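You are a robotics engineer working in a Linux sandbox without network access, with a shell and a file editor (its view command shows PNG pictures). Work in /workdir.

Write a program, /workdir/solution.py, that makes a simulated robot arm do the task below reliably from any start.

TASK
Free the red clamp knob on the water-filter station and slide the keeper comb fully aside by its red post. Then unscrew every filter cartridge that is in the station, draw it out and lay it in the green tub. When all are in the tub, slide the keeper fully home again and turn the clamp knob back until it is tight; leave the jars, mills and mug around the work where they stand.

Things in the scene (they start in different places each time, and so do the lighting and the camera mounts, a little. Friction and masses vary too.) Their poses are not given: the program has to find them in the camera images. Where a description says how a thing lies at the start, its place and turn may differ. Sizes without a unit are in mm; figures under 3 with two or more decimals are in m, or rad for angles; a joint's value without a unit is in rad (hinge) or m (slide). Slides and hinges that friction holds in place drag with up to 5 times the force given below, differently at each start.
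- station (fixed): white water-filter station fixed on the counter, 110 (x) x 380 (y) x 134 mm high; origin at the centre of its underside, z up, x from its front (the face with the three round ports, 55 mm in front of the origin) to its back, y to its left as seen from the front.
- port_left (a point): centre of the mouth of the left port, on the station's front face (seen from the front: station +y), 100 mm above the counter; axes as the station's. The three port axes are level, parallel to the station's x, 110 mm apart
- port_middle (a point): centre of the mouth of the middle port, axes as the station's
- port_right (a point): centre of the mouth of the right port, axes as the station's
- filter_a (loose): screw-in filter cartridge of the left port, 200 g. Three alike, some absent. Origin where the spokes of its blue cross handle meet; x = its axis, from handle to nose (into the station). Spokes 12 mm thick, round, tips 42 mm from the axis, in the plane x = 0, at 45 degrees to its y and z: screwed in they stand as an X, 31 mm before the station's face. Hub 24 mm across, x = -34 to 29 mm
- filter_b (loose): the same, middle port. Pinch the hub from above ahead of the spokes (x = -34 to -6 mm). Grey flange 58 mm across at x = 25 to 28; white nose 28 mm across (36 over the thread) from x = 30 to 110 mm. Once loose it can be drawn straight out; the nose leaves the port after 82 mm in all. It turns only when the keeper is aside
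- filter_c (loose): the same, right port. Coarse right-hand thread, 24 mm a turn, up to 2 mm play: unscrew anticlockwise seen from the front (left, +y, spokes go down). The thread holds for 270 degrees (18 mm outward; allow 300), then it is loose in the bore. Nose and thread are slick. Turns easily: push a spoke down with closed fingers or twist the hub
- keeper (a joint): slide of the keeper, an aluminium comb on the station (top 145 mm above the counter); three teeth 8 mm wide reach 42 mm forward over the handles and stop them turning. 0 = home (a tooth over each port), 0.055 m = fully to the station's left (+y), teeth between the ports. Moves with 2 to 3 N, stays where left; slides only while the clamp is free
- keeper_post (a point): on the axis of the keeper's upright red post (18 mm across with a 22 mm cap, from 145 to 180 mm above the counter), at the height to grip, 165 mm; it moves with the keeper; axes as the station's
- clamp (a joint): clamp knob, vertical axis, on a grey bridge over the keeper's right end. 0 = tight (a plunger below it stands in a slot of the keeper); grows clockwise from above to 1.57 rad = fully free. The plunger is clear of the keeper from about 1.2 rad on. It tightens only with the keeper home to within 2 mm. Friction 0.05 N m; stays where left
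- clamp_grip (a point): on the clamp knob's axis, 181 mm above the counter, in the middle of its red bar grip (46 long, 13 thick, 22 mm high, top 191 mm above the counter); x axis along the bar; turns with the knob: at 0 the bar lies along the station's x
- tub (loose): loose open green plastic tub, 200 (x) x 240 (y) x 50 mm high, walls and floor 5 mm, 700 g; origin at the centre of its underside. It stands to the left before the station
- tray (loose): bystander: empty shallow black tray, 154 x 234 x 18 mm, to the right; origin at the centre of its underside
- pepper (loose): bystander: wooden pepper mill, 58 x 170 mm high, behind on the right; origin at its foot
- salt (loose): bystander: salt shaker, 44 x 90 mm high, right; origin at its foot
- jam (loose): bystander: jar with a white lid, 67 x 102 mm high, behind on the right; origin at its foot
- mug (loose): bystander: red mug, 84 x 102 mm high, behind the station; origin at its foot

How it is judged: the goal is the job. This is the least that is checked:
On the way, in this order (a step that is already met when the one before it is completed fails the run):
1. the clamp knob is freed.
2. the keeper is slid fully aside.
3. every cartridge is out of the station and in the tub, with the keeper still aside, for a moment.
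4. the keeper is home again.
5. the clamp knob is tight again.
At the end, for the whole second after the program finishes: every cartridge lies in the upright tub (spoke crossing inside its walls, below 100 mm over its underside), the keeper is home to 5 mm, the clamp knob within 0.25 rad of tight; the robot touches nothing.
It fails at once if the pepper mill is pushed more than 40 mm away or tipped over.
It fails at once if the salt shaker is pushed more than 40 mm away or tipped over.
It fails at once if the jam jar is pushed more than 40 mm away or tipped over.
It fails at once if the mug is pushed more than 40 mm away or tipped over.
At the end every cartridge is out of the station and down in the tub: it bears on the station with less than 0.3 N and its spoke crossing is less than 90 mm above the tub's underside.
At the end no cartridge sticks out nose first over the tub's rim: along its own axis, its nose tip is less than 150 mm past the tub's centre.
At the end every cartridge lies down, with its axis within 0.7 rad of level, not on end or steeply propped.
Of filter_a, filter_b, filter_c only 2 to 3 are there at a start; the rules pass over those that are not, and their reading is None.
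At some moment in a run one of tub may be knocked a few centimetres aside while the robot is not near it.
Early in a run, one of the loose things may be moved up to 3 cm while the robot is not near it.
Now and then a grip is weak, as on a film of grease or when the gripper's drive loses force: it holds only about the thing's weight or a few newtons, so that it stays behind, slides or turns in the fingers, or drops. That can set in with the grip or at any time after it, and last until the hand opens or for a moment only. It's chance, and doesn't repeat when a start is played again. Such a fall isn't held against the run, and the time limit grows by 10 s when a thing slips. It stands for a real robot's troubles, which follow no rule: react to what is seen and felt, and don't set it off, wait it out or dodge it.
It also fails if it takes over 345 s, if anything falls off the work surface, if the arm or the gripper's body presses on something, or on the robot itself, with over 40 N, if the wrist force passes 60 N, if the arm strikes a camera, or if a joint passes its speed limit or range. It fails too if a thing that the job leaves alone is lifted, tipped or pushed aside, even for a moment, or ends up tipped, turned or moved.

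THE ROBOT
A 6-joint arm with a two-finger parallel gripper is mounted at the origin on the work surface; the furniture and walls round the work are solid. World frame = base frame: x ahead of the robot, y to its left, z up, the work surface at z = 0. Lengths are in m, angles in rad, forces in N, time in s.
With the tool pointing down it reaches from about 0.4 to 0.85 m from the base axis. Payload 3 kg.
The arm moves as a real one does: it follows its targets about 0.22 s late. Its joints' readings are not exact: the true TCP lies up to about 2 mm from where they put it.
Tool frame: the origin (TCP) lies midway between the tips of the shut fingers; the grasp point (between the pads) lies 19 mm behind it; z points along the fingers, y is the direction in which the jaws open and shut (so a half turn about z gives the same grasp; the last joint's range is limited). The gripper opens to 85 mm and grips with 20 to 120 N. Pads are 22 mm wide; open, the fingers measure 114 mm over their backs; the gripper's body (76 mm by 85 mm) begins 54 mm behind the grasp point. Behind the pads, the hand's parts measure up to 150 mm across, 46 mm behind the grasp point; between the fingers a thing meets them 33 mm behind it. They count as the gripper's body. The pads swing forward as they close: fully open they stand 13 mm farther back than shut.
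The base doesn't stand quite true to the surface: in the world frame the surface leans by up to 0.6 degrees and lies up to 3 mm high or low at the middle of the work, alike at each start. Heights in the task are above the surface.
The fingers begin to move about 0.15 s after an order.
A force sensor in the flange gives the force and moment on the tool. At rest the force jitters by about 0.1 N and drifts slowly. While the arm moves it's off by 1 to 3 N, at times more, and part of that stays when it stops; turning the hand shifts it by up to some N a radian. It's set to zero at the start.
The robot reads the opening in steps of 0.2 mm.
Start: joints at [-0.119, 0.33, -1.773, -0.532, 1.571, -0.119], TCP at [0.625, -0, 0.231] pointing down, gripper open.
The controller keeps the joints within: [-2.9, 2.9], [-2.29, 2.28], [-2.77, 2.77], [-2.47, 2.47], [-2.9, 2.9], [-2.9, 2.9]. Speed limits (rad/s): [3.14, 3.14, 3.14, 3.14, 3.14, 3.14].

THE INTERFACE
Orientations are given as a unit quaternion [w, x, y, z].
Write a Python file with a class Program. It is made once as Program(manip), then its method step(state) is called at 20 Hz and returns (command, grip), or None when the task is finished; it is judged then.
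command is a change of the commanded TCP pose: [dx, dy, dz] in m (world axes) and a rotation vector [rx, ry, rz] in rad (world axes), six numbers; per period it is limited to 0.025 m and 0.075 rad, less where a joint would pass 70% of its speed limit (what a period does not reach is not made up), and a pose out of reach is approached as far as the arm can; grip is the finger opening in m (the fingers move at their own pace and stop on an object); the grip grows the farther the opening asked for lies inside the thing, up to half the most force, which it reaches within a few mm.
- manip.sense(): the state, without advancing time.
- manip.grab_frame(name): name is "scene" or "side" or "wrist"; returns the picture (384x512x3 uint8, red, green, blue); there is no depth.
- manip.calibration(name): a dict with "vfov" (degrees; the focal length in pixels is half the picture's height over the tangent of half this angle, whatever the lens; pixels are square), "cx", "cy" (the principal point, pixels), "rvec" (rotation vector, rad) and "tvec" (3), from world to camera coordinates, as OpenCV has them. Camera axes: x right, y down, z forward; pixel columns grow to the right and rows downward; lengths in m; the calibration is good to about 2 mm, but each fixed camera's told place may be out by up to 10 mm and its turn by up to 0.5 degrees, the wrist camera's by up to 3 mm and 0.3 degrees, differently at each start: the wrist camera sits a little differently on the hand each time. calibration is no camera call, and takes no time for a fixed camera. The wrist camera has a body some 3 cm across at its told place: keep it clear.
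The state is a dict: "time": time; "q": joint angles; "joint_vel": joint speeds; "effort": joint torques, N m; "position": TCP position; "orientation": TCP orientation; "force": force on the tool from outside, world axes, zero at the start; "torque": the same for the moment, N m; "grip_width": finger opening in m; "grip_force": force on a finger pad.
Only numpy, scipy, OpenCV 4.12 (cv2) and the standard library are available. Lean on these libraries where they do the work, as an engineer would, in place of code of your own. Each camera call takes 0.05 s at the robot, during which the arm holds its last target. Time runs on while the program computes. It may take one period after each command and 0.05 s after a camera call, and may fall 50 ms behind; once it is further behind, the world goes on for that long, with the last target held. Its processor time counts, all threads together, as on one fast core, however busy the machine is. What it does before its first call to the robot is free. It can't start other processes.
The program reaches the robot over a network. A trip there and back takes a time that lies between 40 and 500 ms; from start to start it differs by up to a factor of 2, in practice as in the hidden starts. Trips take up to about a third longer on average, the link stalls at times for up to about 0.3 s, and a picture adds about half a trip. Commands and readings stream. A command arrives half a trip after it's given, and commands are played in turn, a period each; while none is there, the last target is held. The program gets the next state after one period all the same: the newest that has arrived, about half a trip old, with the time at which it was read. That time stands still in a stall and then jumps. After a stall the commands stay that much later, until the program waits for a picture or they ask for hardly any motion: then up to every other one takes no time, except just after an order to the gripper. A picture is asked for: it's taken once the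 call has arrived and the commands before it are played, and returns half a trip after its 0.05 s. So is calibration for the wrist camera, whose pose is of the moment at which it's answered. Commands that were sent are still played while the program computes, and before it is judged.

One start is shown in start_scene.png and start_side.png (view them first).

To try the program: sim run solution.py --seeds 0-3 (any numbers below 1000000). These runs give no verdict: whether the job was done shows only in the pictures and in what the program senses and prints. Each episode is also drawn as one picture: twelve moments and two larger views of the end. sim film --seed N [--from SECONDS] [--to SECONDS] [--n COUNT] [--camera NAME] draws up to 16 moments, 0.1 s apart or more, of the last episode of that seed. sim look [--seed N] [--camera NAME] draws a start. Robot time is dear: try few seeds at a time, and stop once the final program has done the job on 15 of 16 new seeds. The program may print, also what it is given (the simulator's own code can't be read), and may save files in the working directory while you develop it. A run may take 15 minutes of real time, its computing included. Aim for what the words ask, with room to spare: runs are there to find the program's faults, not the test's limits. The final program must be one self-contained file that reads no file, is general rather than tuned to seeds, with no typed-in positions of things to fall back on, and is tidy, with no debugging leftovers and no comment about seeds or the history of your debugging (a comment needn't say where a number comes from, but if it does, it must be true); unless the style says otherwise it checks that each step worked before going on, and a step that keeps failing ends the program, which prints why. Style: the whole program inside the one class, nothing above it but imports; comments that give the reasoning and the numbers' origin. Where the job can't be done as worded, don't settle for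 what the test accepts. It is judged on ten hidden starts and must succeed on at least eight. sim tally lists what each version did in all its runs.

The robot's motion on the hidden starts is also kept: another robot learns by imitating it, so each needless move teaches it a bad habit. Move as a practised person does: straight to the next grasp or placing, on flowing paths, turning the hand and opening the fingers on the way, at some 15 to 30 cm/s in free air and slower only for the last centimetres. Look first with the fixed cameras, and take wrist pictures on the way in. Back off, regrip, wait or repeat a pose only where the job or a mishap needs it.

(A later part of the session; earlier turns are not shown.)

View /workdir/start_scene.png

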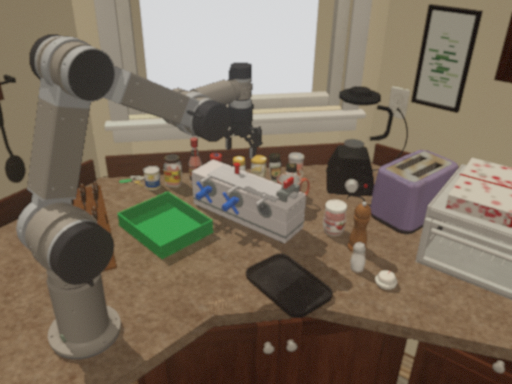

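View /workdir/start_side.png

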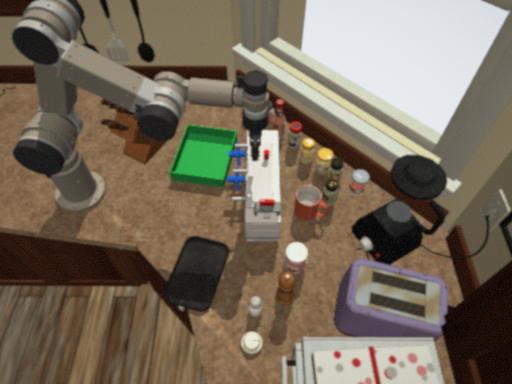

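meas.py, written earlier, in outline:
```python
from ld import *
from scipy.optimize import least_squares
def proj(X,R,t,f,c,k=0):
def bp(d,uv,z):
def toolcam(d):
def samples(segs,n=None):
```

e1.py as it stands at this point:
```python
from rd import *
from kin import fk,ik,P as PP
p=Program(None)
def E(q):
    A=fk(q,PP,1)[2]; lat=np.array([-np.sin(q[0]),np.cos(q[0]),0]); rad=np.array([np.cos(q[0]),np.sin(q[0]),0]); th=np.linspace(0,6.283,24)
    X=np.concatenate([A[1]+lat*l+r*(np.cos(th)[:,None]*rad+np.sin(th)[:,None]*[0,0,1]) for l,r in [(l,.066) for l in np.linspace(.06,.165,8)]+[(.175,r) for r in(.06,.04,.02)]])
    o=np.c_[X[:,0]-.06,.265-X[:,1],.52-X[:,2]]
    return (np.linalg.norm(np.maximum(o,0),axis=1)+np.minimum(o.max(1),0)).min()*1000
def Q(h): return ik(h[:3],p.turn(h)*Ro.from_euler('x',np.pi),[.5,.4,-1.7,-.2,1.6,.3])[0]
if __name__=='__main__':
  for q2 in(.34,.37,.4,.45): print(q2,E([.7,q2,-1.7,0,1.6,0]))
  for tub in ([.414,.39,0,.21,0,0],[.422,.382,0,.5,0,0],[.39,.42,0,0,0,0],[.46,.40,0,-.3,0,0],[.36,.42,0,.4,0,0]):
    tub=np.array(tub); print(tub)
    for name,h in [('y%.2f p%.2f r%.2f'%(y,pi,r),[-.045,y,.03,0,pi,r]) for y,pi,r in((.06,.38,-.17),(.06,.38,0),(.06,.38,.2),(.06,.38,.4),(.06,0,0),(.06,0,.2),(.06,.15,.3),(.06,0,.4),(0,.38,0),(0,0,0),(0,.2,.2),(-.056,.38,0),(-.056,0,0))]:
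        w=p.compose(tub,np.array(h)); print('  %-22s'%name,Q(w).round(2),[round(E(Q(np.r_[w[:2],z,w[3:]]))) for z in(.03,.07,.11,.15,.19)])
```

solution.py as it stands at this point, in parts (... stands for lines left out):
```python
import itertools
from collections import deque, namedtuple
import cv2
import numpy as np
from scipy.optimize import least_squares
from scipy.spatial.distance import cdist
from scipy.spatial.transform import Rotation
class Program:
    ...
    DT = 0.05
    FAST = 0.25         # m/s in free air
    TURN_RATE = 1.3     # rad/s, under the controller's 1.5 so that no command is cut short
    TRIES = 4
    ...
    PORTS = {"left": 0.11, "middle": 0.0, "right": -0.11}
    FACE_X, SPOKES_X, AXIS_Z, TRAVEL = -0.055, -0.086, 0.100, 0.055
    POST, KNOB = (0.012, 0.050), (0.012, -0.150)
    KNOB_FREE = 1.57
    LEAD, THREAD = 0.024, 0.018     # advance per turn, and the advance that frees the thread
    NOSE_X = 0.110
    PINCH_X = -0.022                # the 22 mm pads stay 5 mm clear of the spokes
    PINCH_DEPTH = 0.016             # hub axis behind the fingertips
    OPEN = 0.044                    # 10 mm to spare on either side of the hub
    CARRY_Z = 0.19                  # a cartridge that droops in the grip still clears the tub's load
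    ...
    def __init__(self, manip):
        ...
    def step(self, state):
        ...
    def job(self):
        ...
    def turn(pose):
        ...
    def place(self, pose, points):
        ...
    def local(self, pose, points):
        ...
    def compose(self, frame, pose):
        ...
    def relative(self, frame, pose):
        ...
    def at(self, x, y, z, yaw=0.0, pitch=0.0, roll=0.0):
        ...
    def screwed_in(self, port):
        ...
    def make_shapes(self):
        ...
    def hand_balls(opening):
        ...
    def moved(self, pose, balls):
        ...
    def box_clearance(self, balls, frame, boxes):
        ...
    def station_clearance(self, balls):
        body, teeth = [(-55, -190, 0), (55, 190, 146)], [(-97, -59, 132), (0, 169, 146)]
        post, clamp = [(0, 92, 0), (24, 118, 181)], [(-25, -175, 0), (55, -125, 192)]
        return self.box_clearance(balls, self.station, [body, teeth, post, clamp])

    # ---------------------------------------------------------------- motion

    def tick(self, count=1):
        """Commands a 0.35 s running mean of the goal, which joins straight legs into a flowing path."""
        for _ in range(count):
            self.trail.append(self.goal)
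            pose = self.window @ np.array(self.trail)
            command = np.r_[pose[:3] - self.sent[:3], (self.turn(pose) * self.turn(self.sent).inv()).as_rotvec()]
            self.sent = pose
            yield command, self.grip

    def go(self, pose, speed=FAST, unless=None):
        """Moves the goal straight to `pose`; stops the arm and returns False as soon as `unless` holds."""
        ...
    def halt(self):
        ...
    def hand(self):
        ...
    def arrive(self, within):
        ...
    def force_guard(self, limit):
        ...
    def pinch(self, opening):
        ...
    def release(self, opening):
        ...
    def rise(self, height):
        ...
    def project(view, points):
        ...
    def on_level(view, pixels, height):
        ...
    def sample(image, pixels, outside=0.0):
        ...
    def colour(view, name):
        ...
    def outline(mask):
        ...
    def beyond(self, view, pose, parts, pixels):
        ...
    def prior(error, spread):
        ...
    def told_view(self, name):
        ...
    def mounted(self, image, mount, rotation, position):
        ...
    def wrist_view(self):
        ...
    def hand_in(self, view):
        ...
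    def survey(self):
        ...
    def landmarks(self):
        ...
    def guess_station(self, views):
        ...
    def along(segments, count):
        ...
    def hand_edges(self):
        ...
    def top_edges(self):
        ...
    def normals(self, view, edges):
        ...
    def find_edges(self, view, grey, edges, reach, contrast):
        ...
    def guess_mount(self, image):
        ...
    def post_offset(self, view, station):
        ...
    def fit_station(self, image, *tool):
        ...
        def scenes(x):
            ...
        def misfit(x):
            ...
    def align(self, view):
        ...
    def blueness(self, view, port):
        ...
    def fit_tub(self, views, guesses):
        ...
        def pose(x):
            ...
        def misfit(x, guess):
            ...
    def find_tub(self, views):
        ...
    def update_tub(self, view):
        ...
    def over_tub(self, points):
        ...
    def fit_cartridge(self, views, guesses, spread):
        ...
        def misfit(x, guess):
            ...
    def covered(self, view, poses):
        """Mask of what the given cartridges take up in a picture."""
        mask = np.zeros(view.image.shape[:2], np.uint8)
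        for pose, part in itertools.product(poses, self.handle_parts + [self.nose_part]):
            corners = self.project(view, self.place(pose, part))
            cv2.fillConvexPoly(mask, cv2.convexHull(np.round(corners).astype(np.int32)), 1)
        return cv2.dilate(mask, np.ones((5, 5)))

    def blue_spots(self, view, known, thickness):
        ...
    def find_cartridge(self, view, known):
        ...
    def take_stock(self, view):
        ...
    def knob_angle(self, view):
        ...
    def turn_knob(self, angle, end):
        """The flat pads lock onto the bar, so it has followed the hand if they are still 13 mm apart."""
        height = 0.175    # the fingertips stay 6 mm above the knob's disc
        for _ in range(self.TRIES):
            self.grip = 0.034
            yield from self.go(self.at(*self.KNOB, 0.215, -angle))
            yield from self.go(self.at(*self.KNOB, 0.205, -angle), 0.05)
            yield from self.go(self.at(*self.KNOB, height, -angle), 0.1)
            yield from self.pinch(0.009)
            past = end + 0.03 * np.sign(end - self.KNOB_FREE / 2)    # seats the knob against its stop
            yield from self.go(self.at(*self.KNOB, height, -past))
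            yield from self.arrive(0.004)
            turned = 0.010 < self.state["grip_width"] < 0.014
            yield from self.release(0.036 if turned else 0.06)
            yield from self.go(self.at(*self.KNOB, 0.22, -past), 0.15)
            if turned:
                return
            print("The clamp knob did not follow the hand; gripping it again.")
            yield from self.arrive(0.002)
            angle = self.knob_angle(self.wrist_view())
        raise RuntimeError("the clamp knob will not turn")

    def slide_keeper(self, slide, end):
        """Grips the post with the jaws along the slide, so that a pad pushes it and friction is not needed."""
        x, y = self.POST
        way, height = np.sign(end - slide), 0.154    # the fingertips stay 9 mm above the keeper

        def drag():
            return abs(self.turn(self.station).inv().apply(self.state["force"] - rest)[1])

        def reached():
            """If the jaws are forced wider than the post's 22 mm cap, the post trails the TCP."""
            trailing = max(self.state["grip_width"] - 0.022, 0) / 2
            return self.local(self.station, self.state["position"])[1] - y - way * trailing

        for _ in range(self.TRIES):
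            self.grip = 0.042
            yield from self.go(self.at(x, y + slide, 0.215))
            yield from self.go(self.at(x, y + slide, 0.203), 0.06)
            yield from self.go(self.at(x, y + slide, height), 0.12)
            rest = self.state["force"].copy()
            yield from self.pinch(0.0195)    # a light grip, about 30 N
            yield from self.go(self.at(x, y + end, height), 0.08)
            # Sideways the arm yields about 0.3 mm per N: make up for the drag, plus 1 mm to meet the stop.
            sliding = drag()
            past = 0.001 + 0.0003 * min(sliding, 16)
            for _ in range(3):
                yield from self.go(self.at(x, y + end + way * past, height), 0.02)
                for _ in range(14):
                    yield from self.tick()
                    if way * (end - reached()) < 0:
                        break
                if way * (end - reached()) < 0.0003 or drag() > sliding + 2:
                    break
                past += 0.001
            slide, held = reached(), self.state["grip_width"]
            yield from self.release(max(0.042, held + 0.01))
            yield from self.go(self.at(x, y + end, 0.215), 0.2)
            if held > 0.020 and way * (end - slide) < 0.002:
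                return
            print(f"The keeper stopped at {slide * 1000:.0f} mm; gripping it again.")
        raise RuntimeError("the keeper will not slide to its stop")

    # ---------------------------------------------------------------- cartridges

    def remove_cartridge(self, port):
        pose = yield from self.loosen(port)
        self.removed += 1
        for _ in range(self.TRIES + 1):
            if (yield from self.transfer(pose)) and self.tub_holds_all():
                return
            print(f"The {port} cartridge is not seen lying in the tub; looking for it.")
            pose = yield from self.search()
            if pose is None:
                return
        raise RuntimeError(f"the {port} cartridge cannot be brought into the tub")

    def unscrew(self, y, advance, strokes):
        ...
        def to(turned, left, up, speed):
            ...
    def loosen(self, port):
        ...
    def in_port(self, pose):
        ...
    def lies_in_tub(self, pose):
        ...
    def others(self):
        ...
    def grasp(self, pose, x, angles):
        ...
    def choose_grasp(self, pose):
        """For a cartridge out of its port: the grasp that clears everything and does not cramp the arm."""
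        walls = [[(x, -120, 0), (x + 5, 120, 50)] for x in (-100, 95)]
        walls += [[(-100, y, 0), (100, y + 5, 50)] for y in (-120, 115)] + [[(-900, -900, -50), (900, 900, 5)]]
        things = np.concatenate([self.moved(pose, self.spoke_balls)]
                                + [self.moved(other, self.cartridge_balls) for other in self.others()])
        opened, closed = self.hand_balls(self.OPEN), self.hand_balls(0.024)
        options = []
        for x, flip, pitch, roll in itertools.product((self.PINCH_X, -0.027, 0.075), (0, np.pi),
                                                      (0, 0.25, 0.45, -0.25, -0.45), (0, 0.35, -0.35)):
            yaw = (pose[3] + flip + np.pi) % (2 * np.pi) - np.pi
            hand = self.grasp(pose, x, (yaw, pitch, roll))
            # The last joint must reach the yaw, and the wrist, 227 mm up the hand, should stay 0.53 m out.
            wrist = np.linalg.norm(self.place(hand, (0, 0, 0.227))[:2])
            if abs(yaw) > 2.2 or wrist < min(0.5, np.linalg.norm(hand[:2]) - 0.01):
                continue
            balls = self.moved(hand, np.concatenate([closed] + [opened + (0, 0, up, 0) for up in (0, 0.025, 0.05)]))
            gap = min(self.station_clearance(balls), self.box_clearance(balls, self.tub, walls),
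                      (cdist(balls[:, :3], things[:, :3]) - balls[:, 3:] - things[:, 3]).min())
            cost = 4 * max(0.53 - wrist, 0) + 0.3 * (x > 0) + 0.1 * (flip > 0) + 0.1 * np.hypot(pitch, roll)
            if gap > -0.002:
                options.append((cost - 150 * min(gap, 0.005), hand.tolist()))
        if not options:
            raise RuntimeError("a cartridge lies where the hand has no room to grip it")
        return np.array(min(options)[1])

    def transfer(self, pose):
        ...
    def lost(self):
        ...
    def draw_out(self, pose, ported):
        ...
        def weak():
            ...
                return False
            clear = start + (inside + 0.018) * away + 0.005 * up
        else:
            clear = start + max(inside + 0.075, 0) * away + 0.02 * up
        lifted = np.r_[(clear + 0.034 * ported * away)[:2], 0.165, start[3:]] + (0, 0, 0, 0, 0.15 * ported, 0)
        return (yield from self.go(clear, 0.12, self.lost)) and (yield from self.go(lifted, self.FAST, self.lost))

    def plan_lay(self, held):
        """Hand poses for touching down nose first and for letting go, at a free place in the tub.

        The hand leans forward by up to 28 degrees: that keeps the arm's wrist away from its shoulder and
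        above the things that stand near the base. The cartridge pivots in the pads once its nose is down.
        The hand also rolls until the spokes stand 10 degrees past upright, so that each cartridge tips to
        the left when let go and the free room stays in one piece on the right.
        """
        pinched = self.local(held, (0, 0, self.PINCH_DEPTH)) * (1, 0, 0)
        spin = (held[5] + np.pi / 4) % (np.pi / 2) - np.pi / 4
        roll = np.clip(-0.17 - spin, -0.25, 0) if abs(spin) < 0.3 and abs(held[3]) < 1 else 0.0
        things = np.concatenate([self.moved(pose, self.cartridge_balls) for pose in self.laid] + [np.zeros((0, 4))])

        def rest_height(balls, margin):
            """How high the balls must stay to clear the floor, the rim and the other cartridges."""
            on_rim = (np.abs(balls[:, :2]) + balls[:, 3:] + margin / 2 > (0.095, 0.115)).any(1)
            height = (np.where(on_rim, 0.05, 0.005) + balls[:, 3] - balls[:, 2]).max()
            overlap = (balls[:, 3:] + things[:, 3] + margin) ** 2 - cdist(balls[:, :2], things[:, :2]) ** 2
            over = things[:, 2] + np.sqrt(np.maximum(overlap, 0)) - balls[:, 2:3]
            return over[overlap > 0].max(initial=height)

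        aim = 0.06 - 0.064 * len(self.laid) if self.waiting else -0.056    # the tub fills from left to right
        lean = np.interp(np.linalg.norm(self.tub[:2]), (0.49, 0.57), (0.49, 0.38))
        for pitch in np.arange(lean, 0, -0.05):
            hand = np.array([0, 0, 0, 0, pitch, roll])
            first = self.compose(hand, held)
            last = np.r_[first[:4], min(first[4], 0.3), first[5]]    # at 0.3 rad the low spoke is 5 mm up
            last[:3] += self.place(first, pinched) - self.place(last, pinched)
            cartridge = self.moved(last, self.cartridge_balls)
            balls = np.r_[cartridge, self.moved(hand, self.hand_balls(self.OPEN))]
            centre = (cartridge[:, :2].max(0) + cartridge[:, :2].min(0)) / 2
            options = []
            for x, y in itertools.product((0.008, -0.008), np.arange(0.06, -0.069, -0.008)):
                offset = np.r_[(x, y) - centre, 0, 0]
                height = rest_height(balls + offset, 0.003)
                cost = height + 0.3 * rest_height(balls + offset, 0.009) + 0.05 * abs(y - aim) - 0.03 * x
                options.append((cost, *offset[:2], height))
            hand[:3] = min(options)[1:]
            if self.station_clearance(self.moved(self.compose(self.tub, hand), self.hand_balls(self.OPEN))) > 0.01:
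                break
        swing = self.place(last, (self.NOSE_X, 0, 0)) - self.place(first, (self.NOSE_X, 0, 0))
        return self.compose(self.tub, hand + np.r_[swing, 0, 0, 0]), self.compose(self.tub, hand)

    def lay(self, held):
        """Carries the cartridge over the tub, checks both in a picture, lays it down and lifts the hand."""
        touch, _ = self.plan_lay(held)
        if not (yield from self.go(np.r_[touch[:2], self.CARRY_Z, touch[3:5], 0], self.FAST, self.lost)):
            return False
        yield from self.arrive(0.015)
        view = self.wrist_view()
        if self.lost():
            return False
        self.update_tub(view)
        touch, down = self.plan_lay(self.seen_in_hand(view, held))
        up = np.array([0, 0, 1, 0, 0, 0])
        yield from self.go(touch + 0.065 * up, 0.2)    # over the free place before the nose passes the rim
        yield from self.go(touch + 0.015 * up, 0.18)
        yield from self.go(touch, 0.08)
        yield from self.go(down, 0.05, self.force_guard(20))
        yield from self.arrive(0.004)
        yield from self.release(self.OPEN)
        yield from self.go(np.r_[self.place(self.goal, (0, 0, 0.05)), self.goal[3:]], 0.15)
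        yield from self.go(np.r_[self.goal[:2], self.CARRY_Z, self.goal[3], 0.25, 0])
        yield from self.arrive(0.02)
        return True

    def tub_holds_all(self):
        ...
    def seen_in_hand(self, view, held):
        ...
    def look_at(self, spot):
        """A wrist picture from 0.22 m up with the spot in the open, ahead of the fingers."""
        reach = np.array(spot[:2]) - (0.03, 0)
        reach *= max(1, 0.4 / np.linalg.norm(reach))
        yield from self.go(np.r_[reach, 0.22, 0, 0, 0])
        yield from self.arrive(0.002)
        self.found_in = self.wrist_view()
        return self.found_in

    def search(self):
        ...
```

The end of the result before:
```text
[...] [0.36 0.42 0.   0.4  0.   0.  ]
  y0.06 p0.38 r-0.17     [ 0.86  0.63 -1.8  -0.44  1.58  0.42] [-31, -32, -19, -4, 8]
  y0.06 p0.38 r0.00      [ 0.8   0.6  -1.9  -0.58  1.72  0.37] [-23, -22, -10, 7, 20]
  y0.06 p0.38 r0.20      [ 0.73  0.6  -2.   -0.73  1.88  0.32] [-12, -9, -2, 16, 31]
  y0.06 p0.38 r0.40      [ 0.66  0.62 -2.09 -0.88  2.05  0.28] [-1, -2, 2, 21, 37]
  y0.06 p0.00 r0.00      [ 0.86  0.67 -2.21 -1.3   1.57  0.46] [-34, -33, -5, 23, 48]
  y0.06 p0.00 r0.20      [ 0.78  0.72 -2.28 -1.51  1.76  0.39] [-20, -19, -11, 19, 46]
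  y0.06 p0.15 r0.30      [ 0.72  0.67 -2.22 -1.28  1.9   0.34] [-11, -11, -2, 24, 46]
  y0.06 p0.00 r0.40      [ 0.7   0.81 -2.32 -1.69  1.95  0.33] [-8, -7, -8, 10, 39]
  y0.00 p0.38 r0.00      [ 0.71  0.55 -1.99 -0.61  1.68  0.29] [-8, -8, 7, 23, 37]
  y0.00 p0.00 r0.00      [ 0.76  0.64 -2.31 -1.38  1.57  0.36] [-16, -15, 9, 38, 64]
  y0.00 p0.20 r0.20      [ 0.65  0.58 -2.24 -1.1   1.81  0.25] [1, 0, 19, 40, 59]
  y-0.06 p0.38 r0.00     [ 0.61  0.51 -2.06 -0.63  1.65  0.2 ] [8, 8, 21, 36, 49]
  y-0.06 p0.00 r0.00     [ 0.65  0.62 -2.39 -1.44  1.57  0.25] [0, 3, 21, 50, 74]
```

```bash
cd /workdir && rm -f looks.txt; for s in $(seq 100 135); do sim look --seed $s --camera side | awk -v s=$s '{print s,$2}' >> looks.txt; done; python3 - <<'E'
from meas import *
ims=[]
R,t,f,c=cam(D[4]['side_c']);o=-R.T@t
for l in open('looks.txt'):
    s,fn=l.split(); im=cv2.imread(fn)[...,::-1]; k=im.shape[1]/512
    r,g,b=im.astype(float).transpose(2,0,1); m=(g>1.25*np.maximum(r,b)+5).astype(np.uint8)
    n,lab,st,ce=cv2.connectedComponentsWithStats(m); i=1+st[1:,4].argmax(); ray=R.T@np.r_[(ce[i]/k-c)/f,1]; print(s,(o+ray*(.025-o[2])/ray[2])[:2].round(2),end='; ')
    ims.append(cv2.resize(im[:int(250*k),:int(340*k)],(340,250),interpolation=cv2.INTER_AREA))
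sv('m.png',np.vstack([np.hstack(ims[i:i+6]) for i in range(0,36,6)]))
E
```

View /workdir/m.png

```text
100 [0.42 0.32]; 101 [0.48 0.29]; 102 [0.45 0.14]; 103 [0.44 0.26]; 104 [0.41 0.14]; 105 [0.46 0.16]; 106 [0.43 0.31]; 107 [0.42 0.27]; 108 [0.44 0.1 ]; 109 [0.44 0.31]; 110 [0.43 0.31]; 111 [0.43 0.17]; 112 [0.45 0.18]; 113 [0.44 0.11]; 114 [0.44 0.06]; 115 [0.42 0.17]; 116 [0.42 0.14]; 117 [0.48 0.17]; 118 [0.43 0.19]; 119 [0.46 0.15]; 120 [0.48 0.14]; 121 [0.49 0.18]; 122 [0.42 0.24]; 123 [0.45 0.18]; 124 [0.44 0.16]; 125 [0.45 0.27]; 126 [0.43 0.33]; 127 [0.44 0.27]; 128 [0.43 0.15]; 129 [0.46 0.13]; 130 [0.45 0.13]; 131 [0.44 0.3 ]; 132 [0.44 0.2 ]; 133 [0.43 0.16]; 134 [0.43 0.29]; 135 [0.45 0.14];
```

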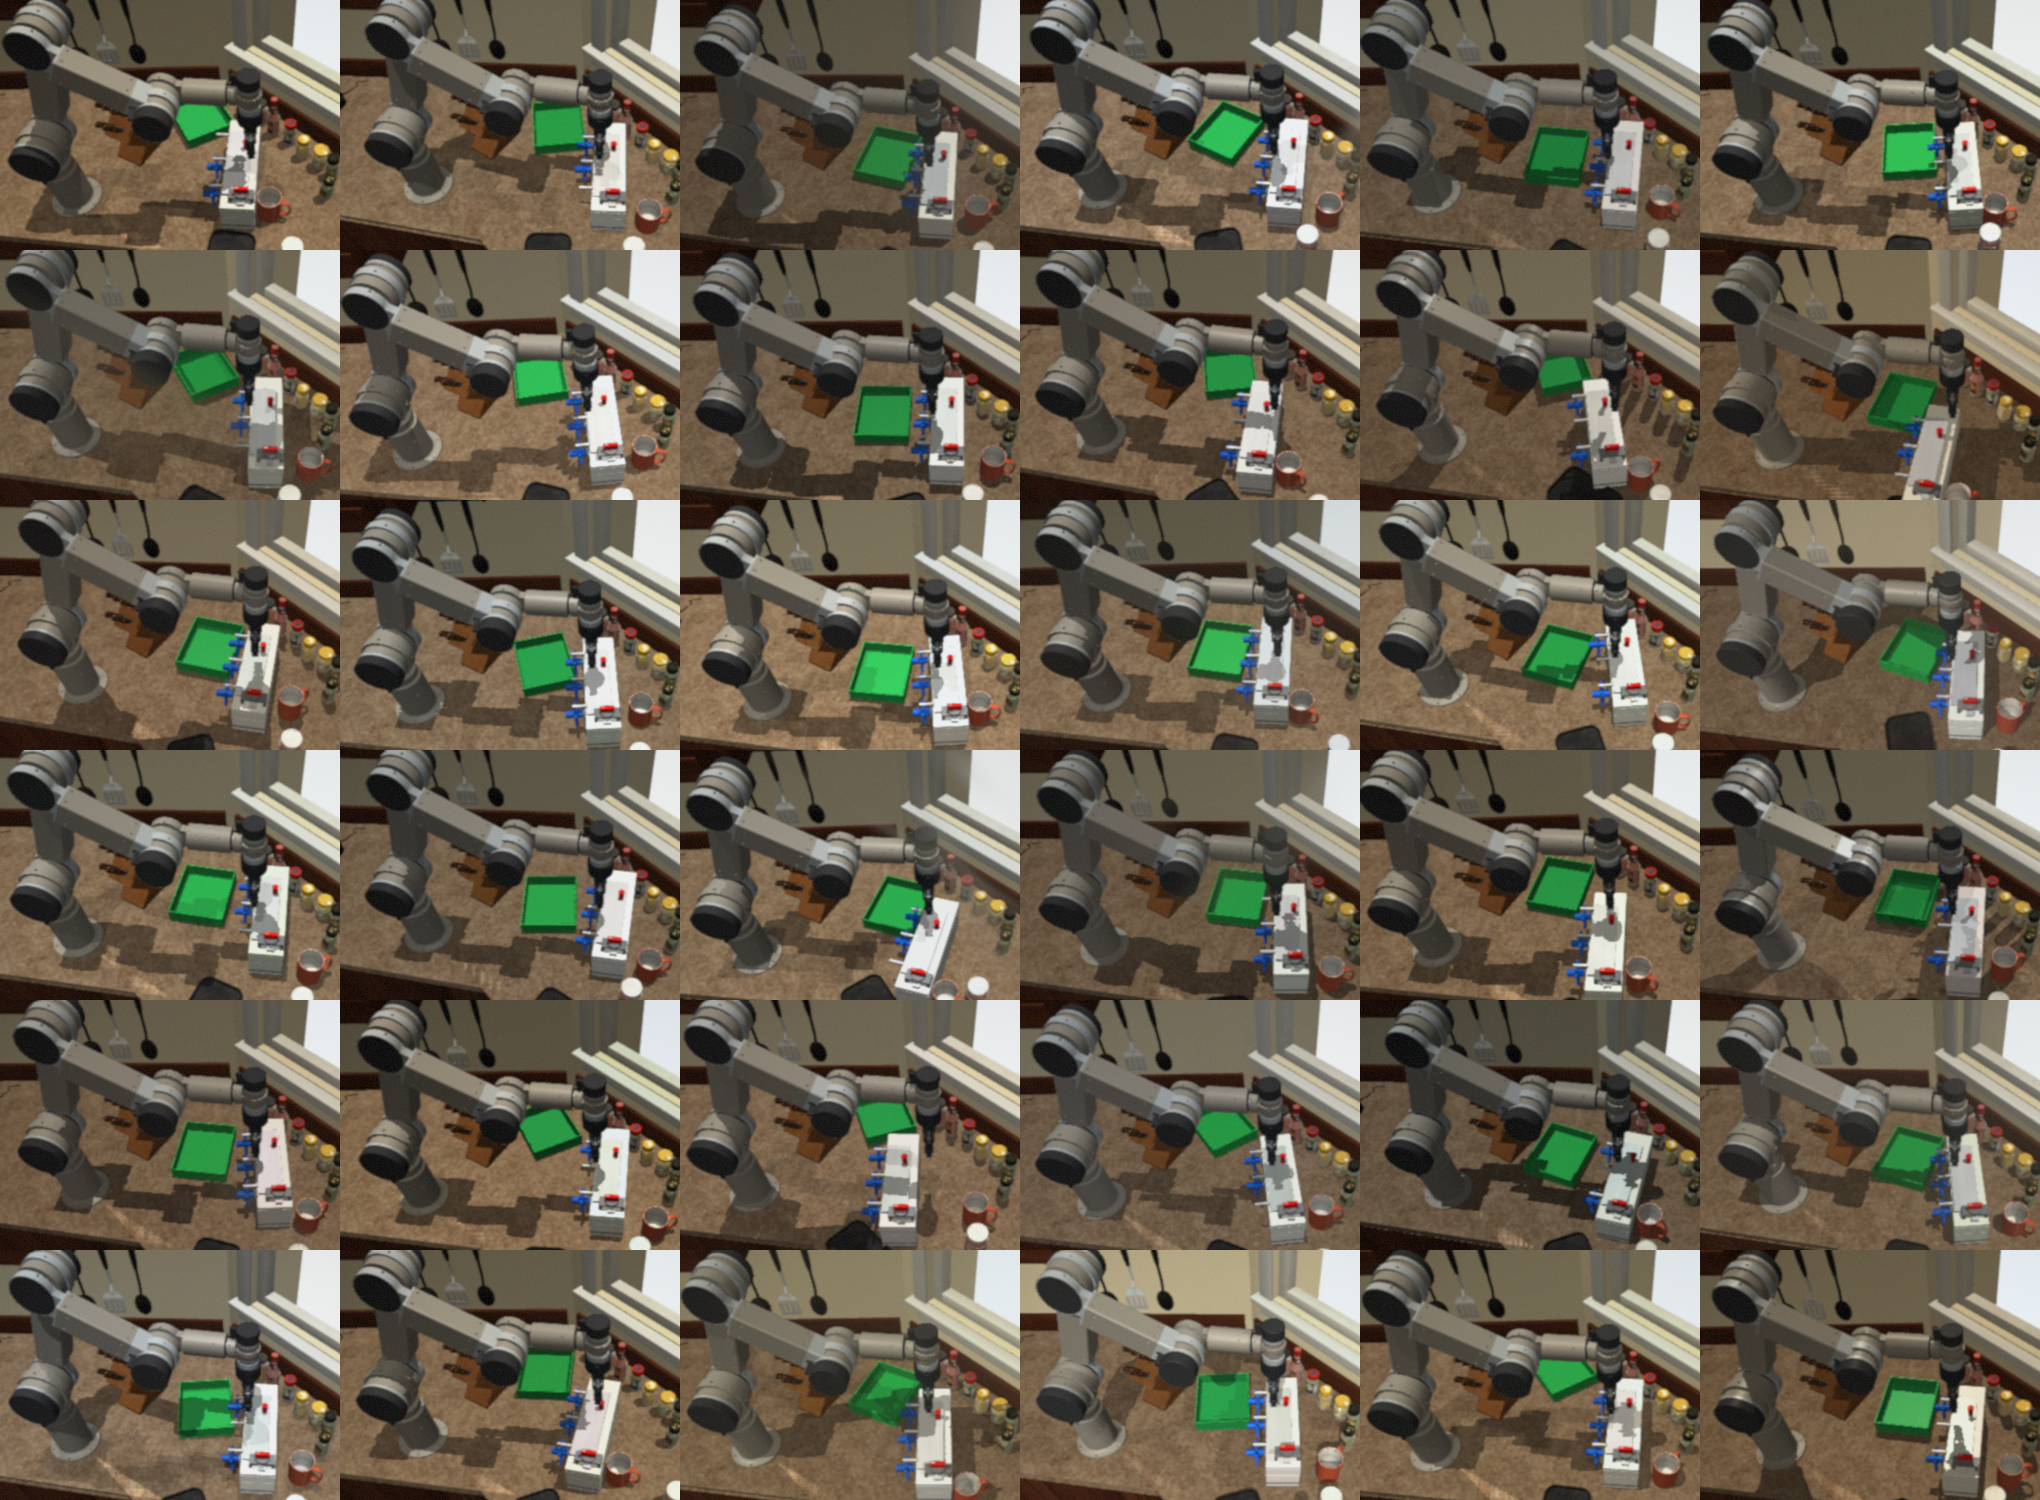

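```bash
cd /workdir && cp solution.py sol_v13.py && python3 - <<'E'
s=open('solution.py').read()
def rep(a,b):
    global s
    assert s.count(a)==1,(s.count(a),a); s=s.replace(a,b)
def block(a,b,new):
    global s
    i=s.index(a); j=s.index(b,i); s=s[:i]+new+s[j:]

rep('''        return self.box_clearance(balls, self.station, [body, teeth, post, clamp])
''','''        return self.box_clearance(balls, self.station, [body, teeth, post, clamp])

    def wrist(self, hand):
        """The arm's last two axes meet 227 mm up the hand (fitted to joint readings)."""
        return self.place(hand, (0, 0, 0.227))

    def overswing(self, hand):
        """How far a hand pose would turn the first joint past its bound; the wrist is 74 mm left of the arm's plane."""
        x, y, _ = self.wrist(hand)
        return np.arctan2(y, x) - np.arcsin(0.074 / np.hypot(x, y)) - self.MAX_SWING

    def within_swing(self, hand):
        """The pose, swung to the right about the base as far as the bound asks."""
        return self.compose(np.array([0, 0, 0, -max(self.overswing(hand), 0), 0, 0]), hand)
''')
rep('''    TRIES = 4
''','''    TRIES = 4
    MAX_SWING = 0.56    # rad of the first joint: the elbow then passes the wall cabinet's corner by about 2 cm
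''')
rep('''            corners = self.project(view, self.place(pose, part))
            cv2.fillConvexPoly(mask, cv2.convexHull(np.round(corners).astype(np.int32)), 1)
''','''            points = self.place(pose, part)
            if (points @ view.R[2] + view.t[2]).min() > 0.02:    # in front of the lens
                cv2.fillConvexPoly(mask, cv2.convexHull(np.round(self.project(view, points)).astype(np.int32)), 1)
''')
rep('yield from self.pinch(0.009)','yield from self.pinch(0.0108)    # a light grip, about 40 N')
rep('turned = 0.010 < self.state["grip_width"] < 0.014','turned = 0.011 < self.state["grip_width"] < 0.014')
block('    def slide_keeper','    # ---------------------------------------------------------------- cartridges','''    def slide_keeper(self, slide, end):
        """Sets the open jaws astride the post and pushes it with one pad until the stop is felt.

        Clamping the post would tie the stiff arm to the slide, and every 0.1 mm by which the path dips
        would load the wrist; a pad that only pushes can slip up and down.
        """
        x, y = self.POST
        way, height, opening = np.sign(end - slide), 0.159, 0.036    # the cap meets the pad's middle

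        def push():
            return -way * self.turn(self.station).inv().apply(self.state["force"] - rest)[1]

        def lead(width):
            """How far the TCP runs ahead of the post; shut on its 22 mm cap, the jaws read 21 mm."""
            return way * (width - 0.021) / 2

        def reached():
            return self.local(self.station, self.state["position"])[1] - y - lead(self.state["grip_width"])

        for _ in range(self.TRIES):
            self.grip = opening
            yield from self.go(self.at(x, y + slide, 0.215))
            yield from self.go(self.at(x, y + slide, 0.203), 0.06)
            yield from self.go(self.at(x, y + slide, height), 0.12)
            yield from self.arrive(0.02)
            rest = self.state["force"].copy()
            stop = y + end + lead(opening)
            yield from self.go(self.at(x, stop, height), 0.08)
            # Sideways the arm yields about 0.3 mm per N: make up for the drag, plus 1.5 mm to meet the stop.
            sliding = push()
            past = 0.0015 + 0.0003 * np.clip(sliding, 2, 16)
            for _ in range(3):
                yield from self.go(self.at(x, stop + way * past, height), 0.02)
                for _ in range(16):
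                    yield from self.tick()
                    if way * (end - reached()) < 0.002 and push() > sliding + 3:
                        break
                if push() > sliding + 2:
                    break
                past += 0.0012
            slide, felt = reached(), push() > sliding + 2
            self.grip = max(opening, self.state["grip_width"])
            yield from self.go(self.at(x, y + slide + lead(self.grip) - way * 0.006, height + 0.005), 0.1)
            yield from self.rise(self.at(x, y, 0.215)[2])
            if felt and way * (end - slide) < 0.002:
                return
            print(f"The keeper stopped at {slide * 1000:.0f} mm; pushing it again.")
        raise RuntimeError("the keeper will not slide to its stop")

''')
rep('''(0, 0.25, 0.45, -0.25, -0.45), (0, 0.35, -0.35)):''','''(0, 0.25, 0.45, -0.25, -0.45), (0, 0.3, 0.6, -0.3, -0.6)):''')
rep('''            # The last joint must reach the yaw, and the wrist, 227 mm up the hand, should stay 0.53 m out.
            wrist = np.linalg.norm(self.place(hand, (0, 0, 0.227))[:2])
            if abs(yaw) > 2.2 or wrist < min(0.5, np.linalg.norm(hand[:2]) - 0.01):
''','''            # The last joint must reach the yaw, and the wrist should stay 0.53 m out, clear of the shoulder.
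            wrist = np.linalg.norm(self.wrist(hand)[:2])
            if abs(yaw) > 2.2 or wrist < min(0.5, np.linalg.norm(hand[:2]) - 0.01) or self.overswing(hand) > 0:
''')
rep('yield from self.go(np.r_[reach, 0.22, 0, 0, 0])','yield from self.go(self.within_swing(np.r_[reach, 0.22, 0, 0, 0]))')
rep('''self.go(np.r_[touch[:2], self.CARRY_Z, touch[3:5], 0], self.FAST, self.lost)):''','''self.go(self.hover(touch, touch[4]), self.FAST, self.lost)):''')
rep('''        yield from self.go(np.r_[self.goal[:2], self.CARRY_Z, self.goal[3], 0.25, 0])
''','''        yield from self.go(self.hover(self.goal, 0.25))
''')
rep('''    def lay(self, held):''','''    def hover(self, hand, pitch):
        """The pose above a place in the tub from which the wrist camera overlooks the whole tub."""
        return self.within_swing(np.r_[hand[:2], self.CARRY_Z, hand[3], pitch, 0])

    def lay(self, held):''')
block('    def plan_lay','    def hover','''    def rest_height(self, balls, things, margin):
        """How high balls in the tub's frame must be set to clear the floor, the rim and other balls."""
        on_rim = (np.abs(balls[:, :2]) + balls[:, 3:] + margin / 2 > (0.095, 0.115)).any(1)
        height = (np.where(on_rim, 0.05, 0.005) + balls[:, 3] - balls[:, 2]).max()
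        overlap = (balls[:, 3:] + things[:, 3] + margin) ** 2 - cdist(balls[:, :2], things[:, :2]) ** 2
        over = things[:, 2] + np.sqrt(np.maximum(overlap, 0)) - balls[:, 2:3]
        return over[overlap > 0].max(initial=height)

    def lay_options(self, held, pitch, roll):
        """Yields (cost, hand pose at nose contact, hand pose at release) for places across the tub.

        A cartridge that hangs nose down pivots in the pads once its nose has landed.
        """
        hand = np.array([0, 0, 0, 0, pitch, roll])
        pinched = self.local(held, (0, 0, self.PINCH_DEPTH)) * (1, 0, 0)
        first = self.compose(hand, held)
        last = np.r_[first[:4], min(first[4], 0.3), first[5]]    # at 0.3 rad the low spoke is 5 mm up
        last[:3] += self.place(first, pinched) - self.place(last, pinched)
        nose_first = np.r_[self.place(last, (self.NOSE_X, 0, 0)) - self.place(first, (self.NOSE_X, 0, 0)), 0, 0, 0]
        cartridge = self.moved(last, self.cartridge_balls)
        balls = np.r_[cartridge, self.moved(hand, self.hand_balls(self.OPEN))]
        things = np.concatenate([self.moved(pose, self.cartridge_balls) for pose in self.laid] + [np.zeros((0, 4))])
        centre = (cartridge[:, :2].max(0) + cartridge[:, :2].min(0)) / 2
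        aim = 0.06 - 0.064 * len(self.laid) if self.waiting else -0.056    # the tub fills from left to right
        for x, y in itertools.product((0.008, -0.008), np.arange(0.06, -0.069, -0.008)):
            offset = np.r_[(x, y) - centre, 0, 0]
            height = self.rest_height(balls + offset, things, 0.003)
            cost = height + 0.3 * self.rest_height(balls + offset, things, 0.009) + 0.05 * abs(y - aim) - 0.03 * x
            down = np.r_[offset[:2], height, hand[3:]]
            yield cost, down + nose_first, down

    def plan_lay(self, held):
        """World poses of the hand for touching down nose first and for letting go, at a free place in the tub.

        The hand leans forward by up to 28 degrees: that keeps the arm's wrist away from its shoulder and
        above the things that stand near the base. It also rolls until the spokes stand 10 degrees past
        upright, so that each cartridge tips to the left when let go and the free room stays in one piece
        on the right. At a tub far to the left it rolls the other way, which draws the elbow off the wall.
        """
        spin = (held[5] + np.pi / 4) % (np.pi / 2) - np.pi / 4
        tipping = np.clip(-0.17 - spin, -0.25, 0) if abs(spin) < 0.3 and abs(held[3]) < 1 else 0.0
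        lean = np.interp(np.linalg.norm(self.tub[:2]), (0.49, 0.57), (0.49, 0.38))
        for pitch, roll in itertools.product(np.arange(lean, 0, -0.05), (tipping, 0.25, 0.45, 0.6, 0.75)):
            options = sorted(self.lay_options(held, pitch, roll), key=lambda option: option[0])
            for _, touch, down in options[:1 if roll < 0.7 else None]:
                touch, down = self.compose(self.tub, touch), self.compose(self.tub, down)
                room = self.station_clearance(self.moved(down, self.hand_balls(self.OPEN)))
                if room > 0.01 and self.overswing(down) < 0:
                    return touch, down
        raise RuntimeError("the hand cannot reach into the tub")

''')
open('solution.py','w').write(s)
E
cat > e2.py <<'E'
from e1 import *
import itertools,time
K=np.concatenate([np.linspace((x,y,.303),(x+.035,y+.06,.215),8) for x,y in ((.131,.16),(.152,.147),(.174,.134),(.196,.121))]+[np.linspace((.166,.26,.237),(.255,.211,.237),8)])
def knife(q):
    A=fk(q,PP,1)[2]; lat=np.array([-np.sin(q[0]),np.cos(q[0]),0]); d=K-A[2]; l=d@lat; r=np.linalg.norm(d-l[:,None]*lat,axis=1)
    f=lambda a,b,R:np.where((l>a)&(l<b),r-R,np.hypot(np.maximum(r-R,0),np.maximum(a-l,l-b)))
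    seg=lambda a,b,R:np.min(np.linalg.norm(K[:,None]-np.linspace(a,b,12),axis=2))-R
    return 1000*(min(f(-.055,.03,.055).min(),f(.03,.11,.042).min(),seg(A[2]+.074*lat,A[3],.035),seg(A[1],A[2],.04))-.008)
sh=lambda q:1000*np.linalg.norm(fk(q,PP,1)[2][2]-[0,0,.2755])
if __name__=='__main__':
  p.station=np.array([.68,0,0,0,0,0]); held=np.array([.022,0,.0186,0,-.13,0])
  for tub in [(.414,.39,12),(.422,.382,29),(.39,.42,0),(.46,.40,-17),(.38,.42,25),(.42,.30,-35),(.42,.30,30),(.41,.27,0),(.39,.24,-30),(.375,.16,-26),(.42,.15,25),(.43,.08,0)]:
    p.tub=np.array([*tub[:2],0,np.radians(tub[2]),0,0]); p.laid=[]; print(tub)
    for k in range(3):
        p.waiting=['a']*(2-k); t=time.time(); touch,down=p.plan_lay(held); t=time.time()-t; rel=p.relative(p.tub,down); c=p.compose(rel,held)
        r=(c[5]+np.pi/4)%(np.pi/2)-np.pi/4; p.laid.append(np.array([c[0],c[1]-np.sign(r)*(np.pi/4-abs(r))*.034,.036,c[3],.1,.785]))
        hov=p.hover(touch,touch[4]); out=np.r_[p.place(down,(0,0,.05)),down[3:]]
        path=np.r_[np.linspace(hov,touch+[0,0,.065,0,0,0],4),[touch,down],np.linspace(out,p.hover(out,.25),4)]; qs=[Q(h) for h in path]
        print('   ',f6(rel),'cab %.0f knife %.0f shoulder %.0f  %.2fs'%(min(map(E,qs)),min(map(knife,qs)),min(map(sh,qs)),t),Q(down).round(2))
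E
python3 e2.py
```

```text
(0.414, 0.39, 12)
    [-54.9, 70.5, 41.5, 0.0, 21.9, 34.4] cab 19 knife -35 shoulder 321  0.01s [ 0.52  0.69 -2.16 -1.13  2.25  0.37]
    [-56.1, -31.4, 37.2, 0.0, 21.9, 14.3] cab 34 knife 24 shoulder 329  0.01s [ 0.46  0.52 -2.14 -0.77  1.91  0.25]
    [-56.1, 0.6, 72.8, 0.0, 21.9, 14.3] cab 26 knife 49 shoulder 345  0.02s [ 0.52  0.45 -2.08 -0.67  1.92  0.3 ]
(0.422, 0.382, 29)
    [-55.5, 68.1, 39.3, 0.0, 21.8, 25.8] cab 20 knife 23 shoulder 363  0.01s [ 0.55  0.57 -2.02 -0.66  2.04  0.04]
    [-56.1, -31.4, 37.2, 0.0, 21.8, 14.3] cab 32 knife 52 shoulder 367  0.01s [ 0.45  0.53 -2.   -0.57  1.8  -0.05]
    [-56.1, -7.4, 71.0, 0.0, 21.8, 14.3] cab 29 knife 76 shoulder 374  0.02s [ 0.49  0.45 -1.98 -0.48  1.82 -0.01]
(0.39, 0.42, 0)
    [-54.1, 66.1, 44.2, 0.0, 21.8, 43.0] cab 18 knife -56 shoulder 280  0.01s [ 0.55  1.   -2.21 -1.82  2.38  0.78]
    [-56.1, -31.4, 37.0, 0.0, 21.8, 14.3] cab 22 knife -14 shoulder 300  0.01s [ 0.54  0.56 -2.23 -1.02  1.98  0.54]
    [-55.5, -11.9, 74.6, -0.0, 21.8, 25.8] cab 29 knife -32 shoulder 278  0.03s [ 0.5   0.53 -2.31 -1.17  2.14  0.56]
(0.46, 0.4, -17)
    [-55.5, 68.1, 39.2, -0.0, 21.8, 25.8] cab 18 knife -19 shoulder 353  0.01s [ 0.53  0.88 -2.   -1.42  2.14  0.95]
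    [-56.1, -31.4, 37.0, -0.0, 21.8, 14.3] cab 30 knife -22 shoulder 317  0.01s [ 0.46  0.65 -2.17 -1.15  2.01  0.78]
    [-56.1, -7.4, 71.0, -0.0, 21.8, 14.3] cab 23 knife 10 shoulder 336  0.02s [ 0.49  0.58 -2.11 -1.03  2.01  0.81]
(0.38, 0.42, 25)
    [-54.1, 74.1, 44.8, 0.0, 22.1, 43.0] cab 18 knife -26 shoulder 320  0.01s [ 0.56  0.66 -2.17 -0.98  2.36  0.16]
    [-56.1, -23.4, 37.7, 0.0, 22.1, 14.3] cab 18 knife 27 shoulder 347  0.01s [ 0.56  0.52 -2.07 -0.67  1.86  0.12]
    [-55.5, -3.9, 74.7, 0.0, 22.1, 25.8] cab 26 knife 44 shoulder 339  0.03s [ 0.52  0.44 -2.1  -0.62  2.05  0.08]
(0.42, 0.3, -35)
    [-56.6, 56.8, 42.9, -0.0, 26.0, -9.7] cab 31 knife 65 shoulder 385  0.00s [ 0.49  0.6  -1.87 -0.53  1.88  1.  ]
    [-56.6, -7.2, 42.9, -0.0, 26.0, -9.7] cab 40 knife 47 shoulder 332  0.01s [ 0.44  0.49 -2.08 -0.61  1.86  0.95]
    [-56.6, -71.2, 42.9, -0.0, 26.0, -9.7] cab 50 knife 7 shoulder 284  0.01s [ 0.37  0.38 -2.27 -0.67  1.84  0.89]
(0.42, 0.3, 30)
    [-56.4, 64.6, 43.1, -0.0, 26.0, 14.3] cab 30 knife 54 shoulder 351  0.01s [ 0.49  0.46 -2.06 -0.49  1.81 -0.03]
    [-72.6, -31.2, 42.9, 0.0, 26.0, -9.7] cab 27 knife 42 shoulder 335  0.01s [ 0.49  0.43 -2.11 -0.52  1.39 -0.03]
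    [-72.6, -63.2, 72.2, 0.0, 26.0, -9.7] cab 37 knife 55 shoulder 339  0.01s [ 0.43  0.35 -2.1  -0.45  1.36 -0.08]
(0.41, 0.27, 0)
    [-57.1, 56.8, 43.1, 0.0, 28.0, -9.7] cab 20 knife 66 shoulder 365  0.00s [ 0.55  0.5  -1.93 -0.36  1.67  0.48]
    [-57.1, -7.2, 43.1, 0.0, 28.0, -9.7] cab 38 knife 59 shoulder 336  0.01s [ 0.45  0.43 -2.06 -0.41  1.62  0.39]
    [-57.1, -71.2, 43.1, 0.0, 28.0, -9.7] cab 56 knife 40 shoulder 312  0.01s [ 0.33  0.36 -2.17 -0.45  1.56  0.29]
(0.39, 0.24, -30)
    [-57.1, 56.8, 43.1, -0.0, 28.1, -9.7] cab 42 knife 56 shoulder 336  0.00s [ 0.42  0.48 -2.04 -0.52  1.85  0.84]
    [-57.1, -7.2, 43.1, -0.0, 28.1, -9.7] cab 53 knife 22 shoulder 291  0.01s [ 0.35  0.38 -2.22 -0.57  1.82  0.77]
    [-57.1, -71.2, 43.1, -0.0, 28.1, -9.7] cab 66 knife -1 shoulder 253  0.01s [ 0.26  0.27 -2.39 -0.61  1.78  0.69]
(0.375, 0.16, -26)
    [-57.1, 56.8, 43.1, -0.0, 28.1, -9.7] cab 59 knife 35 shoulder 297  0.00s [ 0.31  0.37 -2.2  -0.52  1.77  0.67]
    [-57.1, -7.2, 43.1, -0.0, 28.1, -9.7] cab 72 knife 10 shoulder 262  0.01s [ 0.21  0.27 -2.35 -0.56  1.72  0.58]
    [-57.1, -71.2, 43.1, -0.0, 28.1, -9.7] cab 84 knife 1 shoulder 223  0.01s [ 0.09  0.17 -2.48 -0.58  1.66  0.47]
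(0.42, 0.15, 25)
    [-57.1, 56.8, 43.1, 0.0, 28.1, -9.7] cab 44 knife 11 shoulder 293  0.00s [ 0.39  0.34 -2.26 -0.54  1.38 -0.04]
    [-57.1, -7.2, 43.1, 0.0, 28.1, -9.7] cab 62 knife 20 shoulder 287  0.01s [ 0.26  0.34 -2.28 -0.59  1.32 -0.16]
    [-57.1, -71.2, 43.1, 0.0, 28.1, -9.7] cab 76 knife 28 shoulder 287  0.01s [ 0.14  0.37 -2.28 -0.65  1.27 -0.28]
(0.43, 0.08, 0)
    [-57.1, 56.8, 43.1, -0.0, 28.1, -9.7] cab 71 knife 49 shoulder 310  0.00s [ 0.21  0.35 -2.19 -0.47  1.5   0.18]
    [-57.1, -7.2, 43.1, -0.0, 28.1, -9.7] cab 84 knife 41 shoulder 292  0.01s [ 0.08  0.32 -2.26 -0.51  1.44  0.07]
    [-57.1, -71.2, 43.1, -0.0, 28.1, -9.7] cab 78 knife 46 shoulder 279  0.01s [-0.06  0.31 -2.3  -0.56  1.37 -0.05]
```

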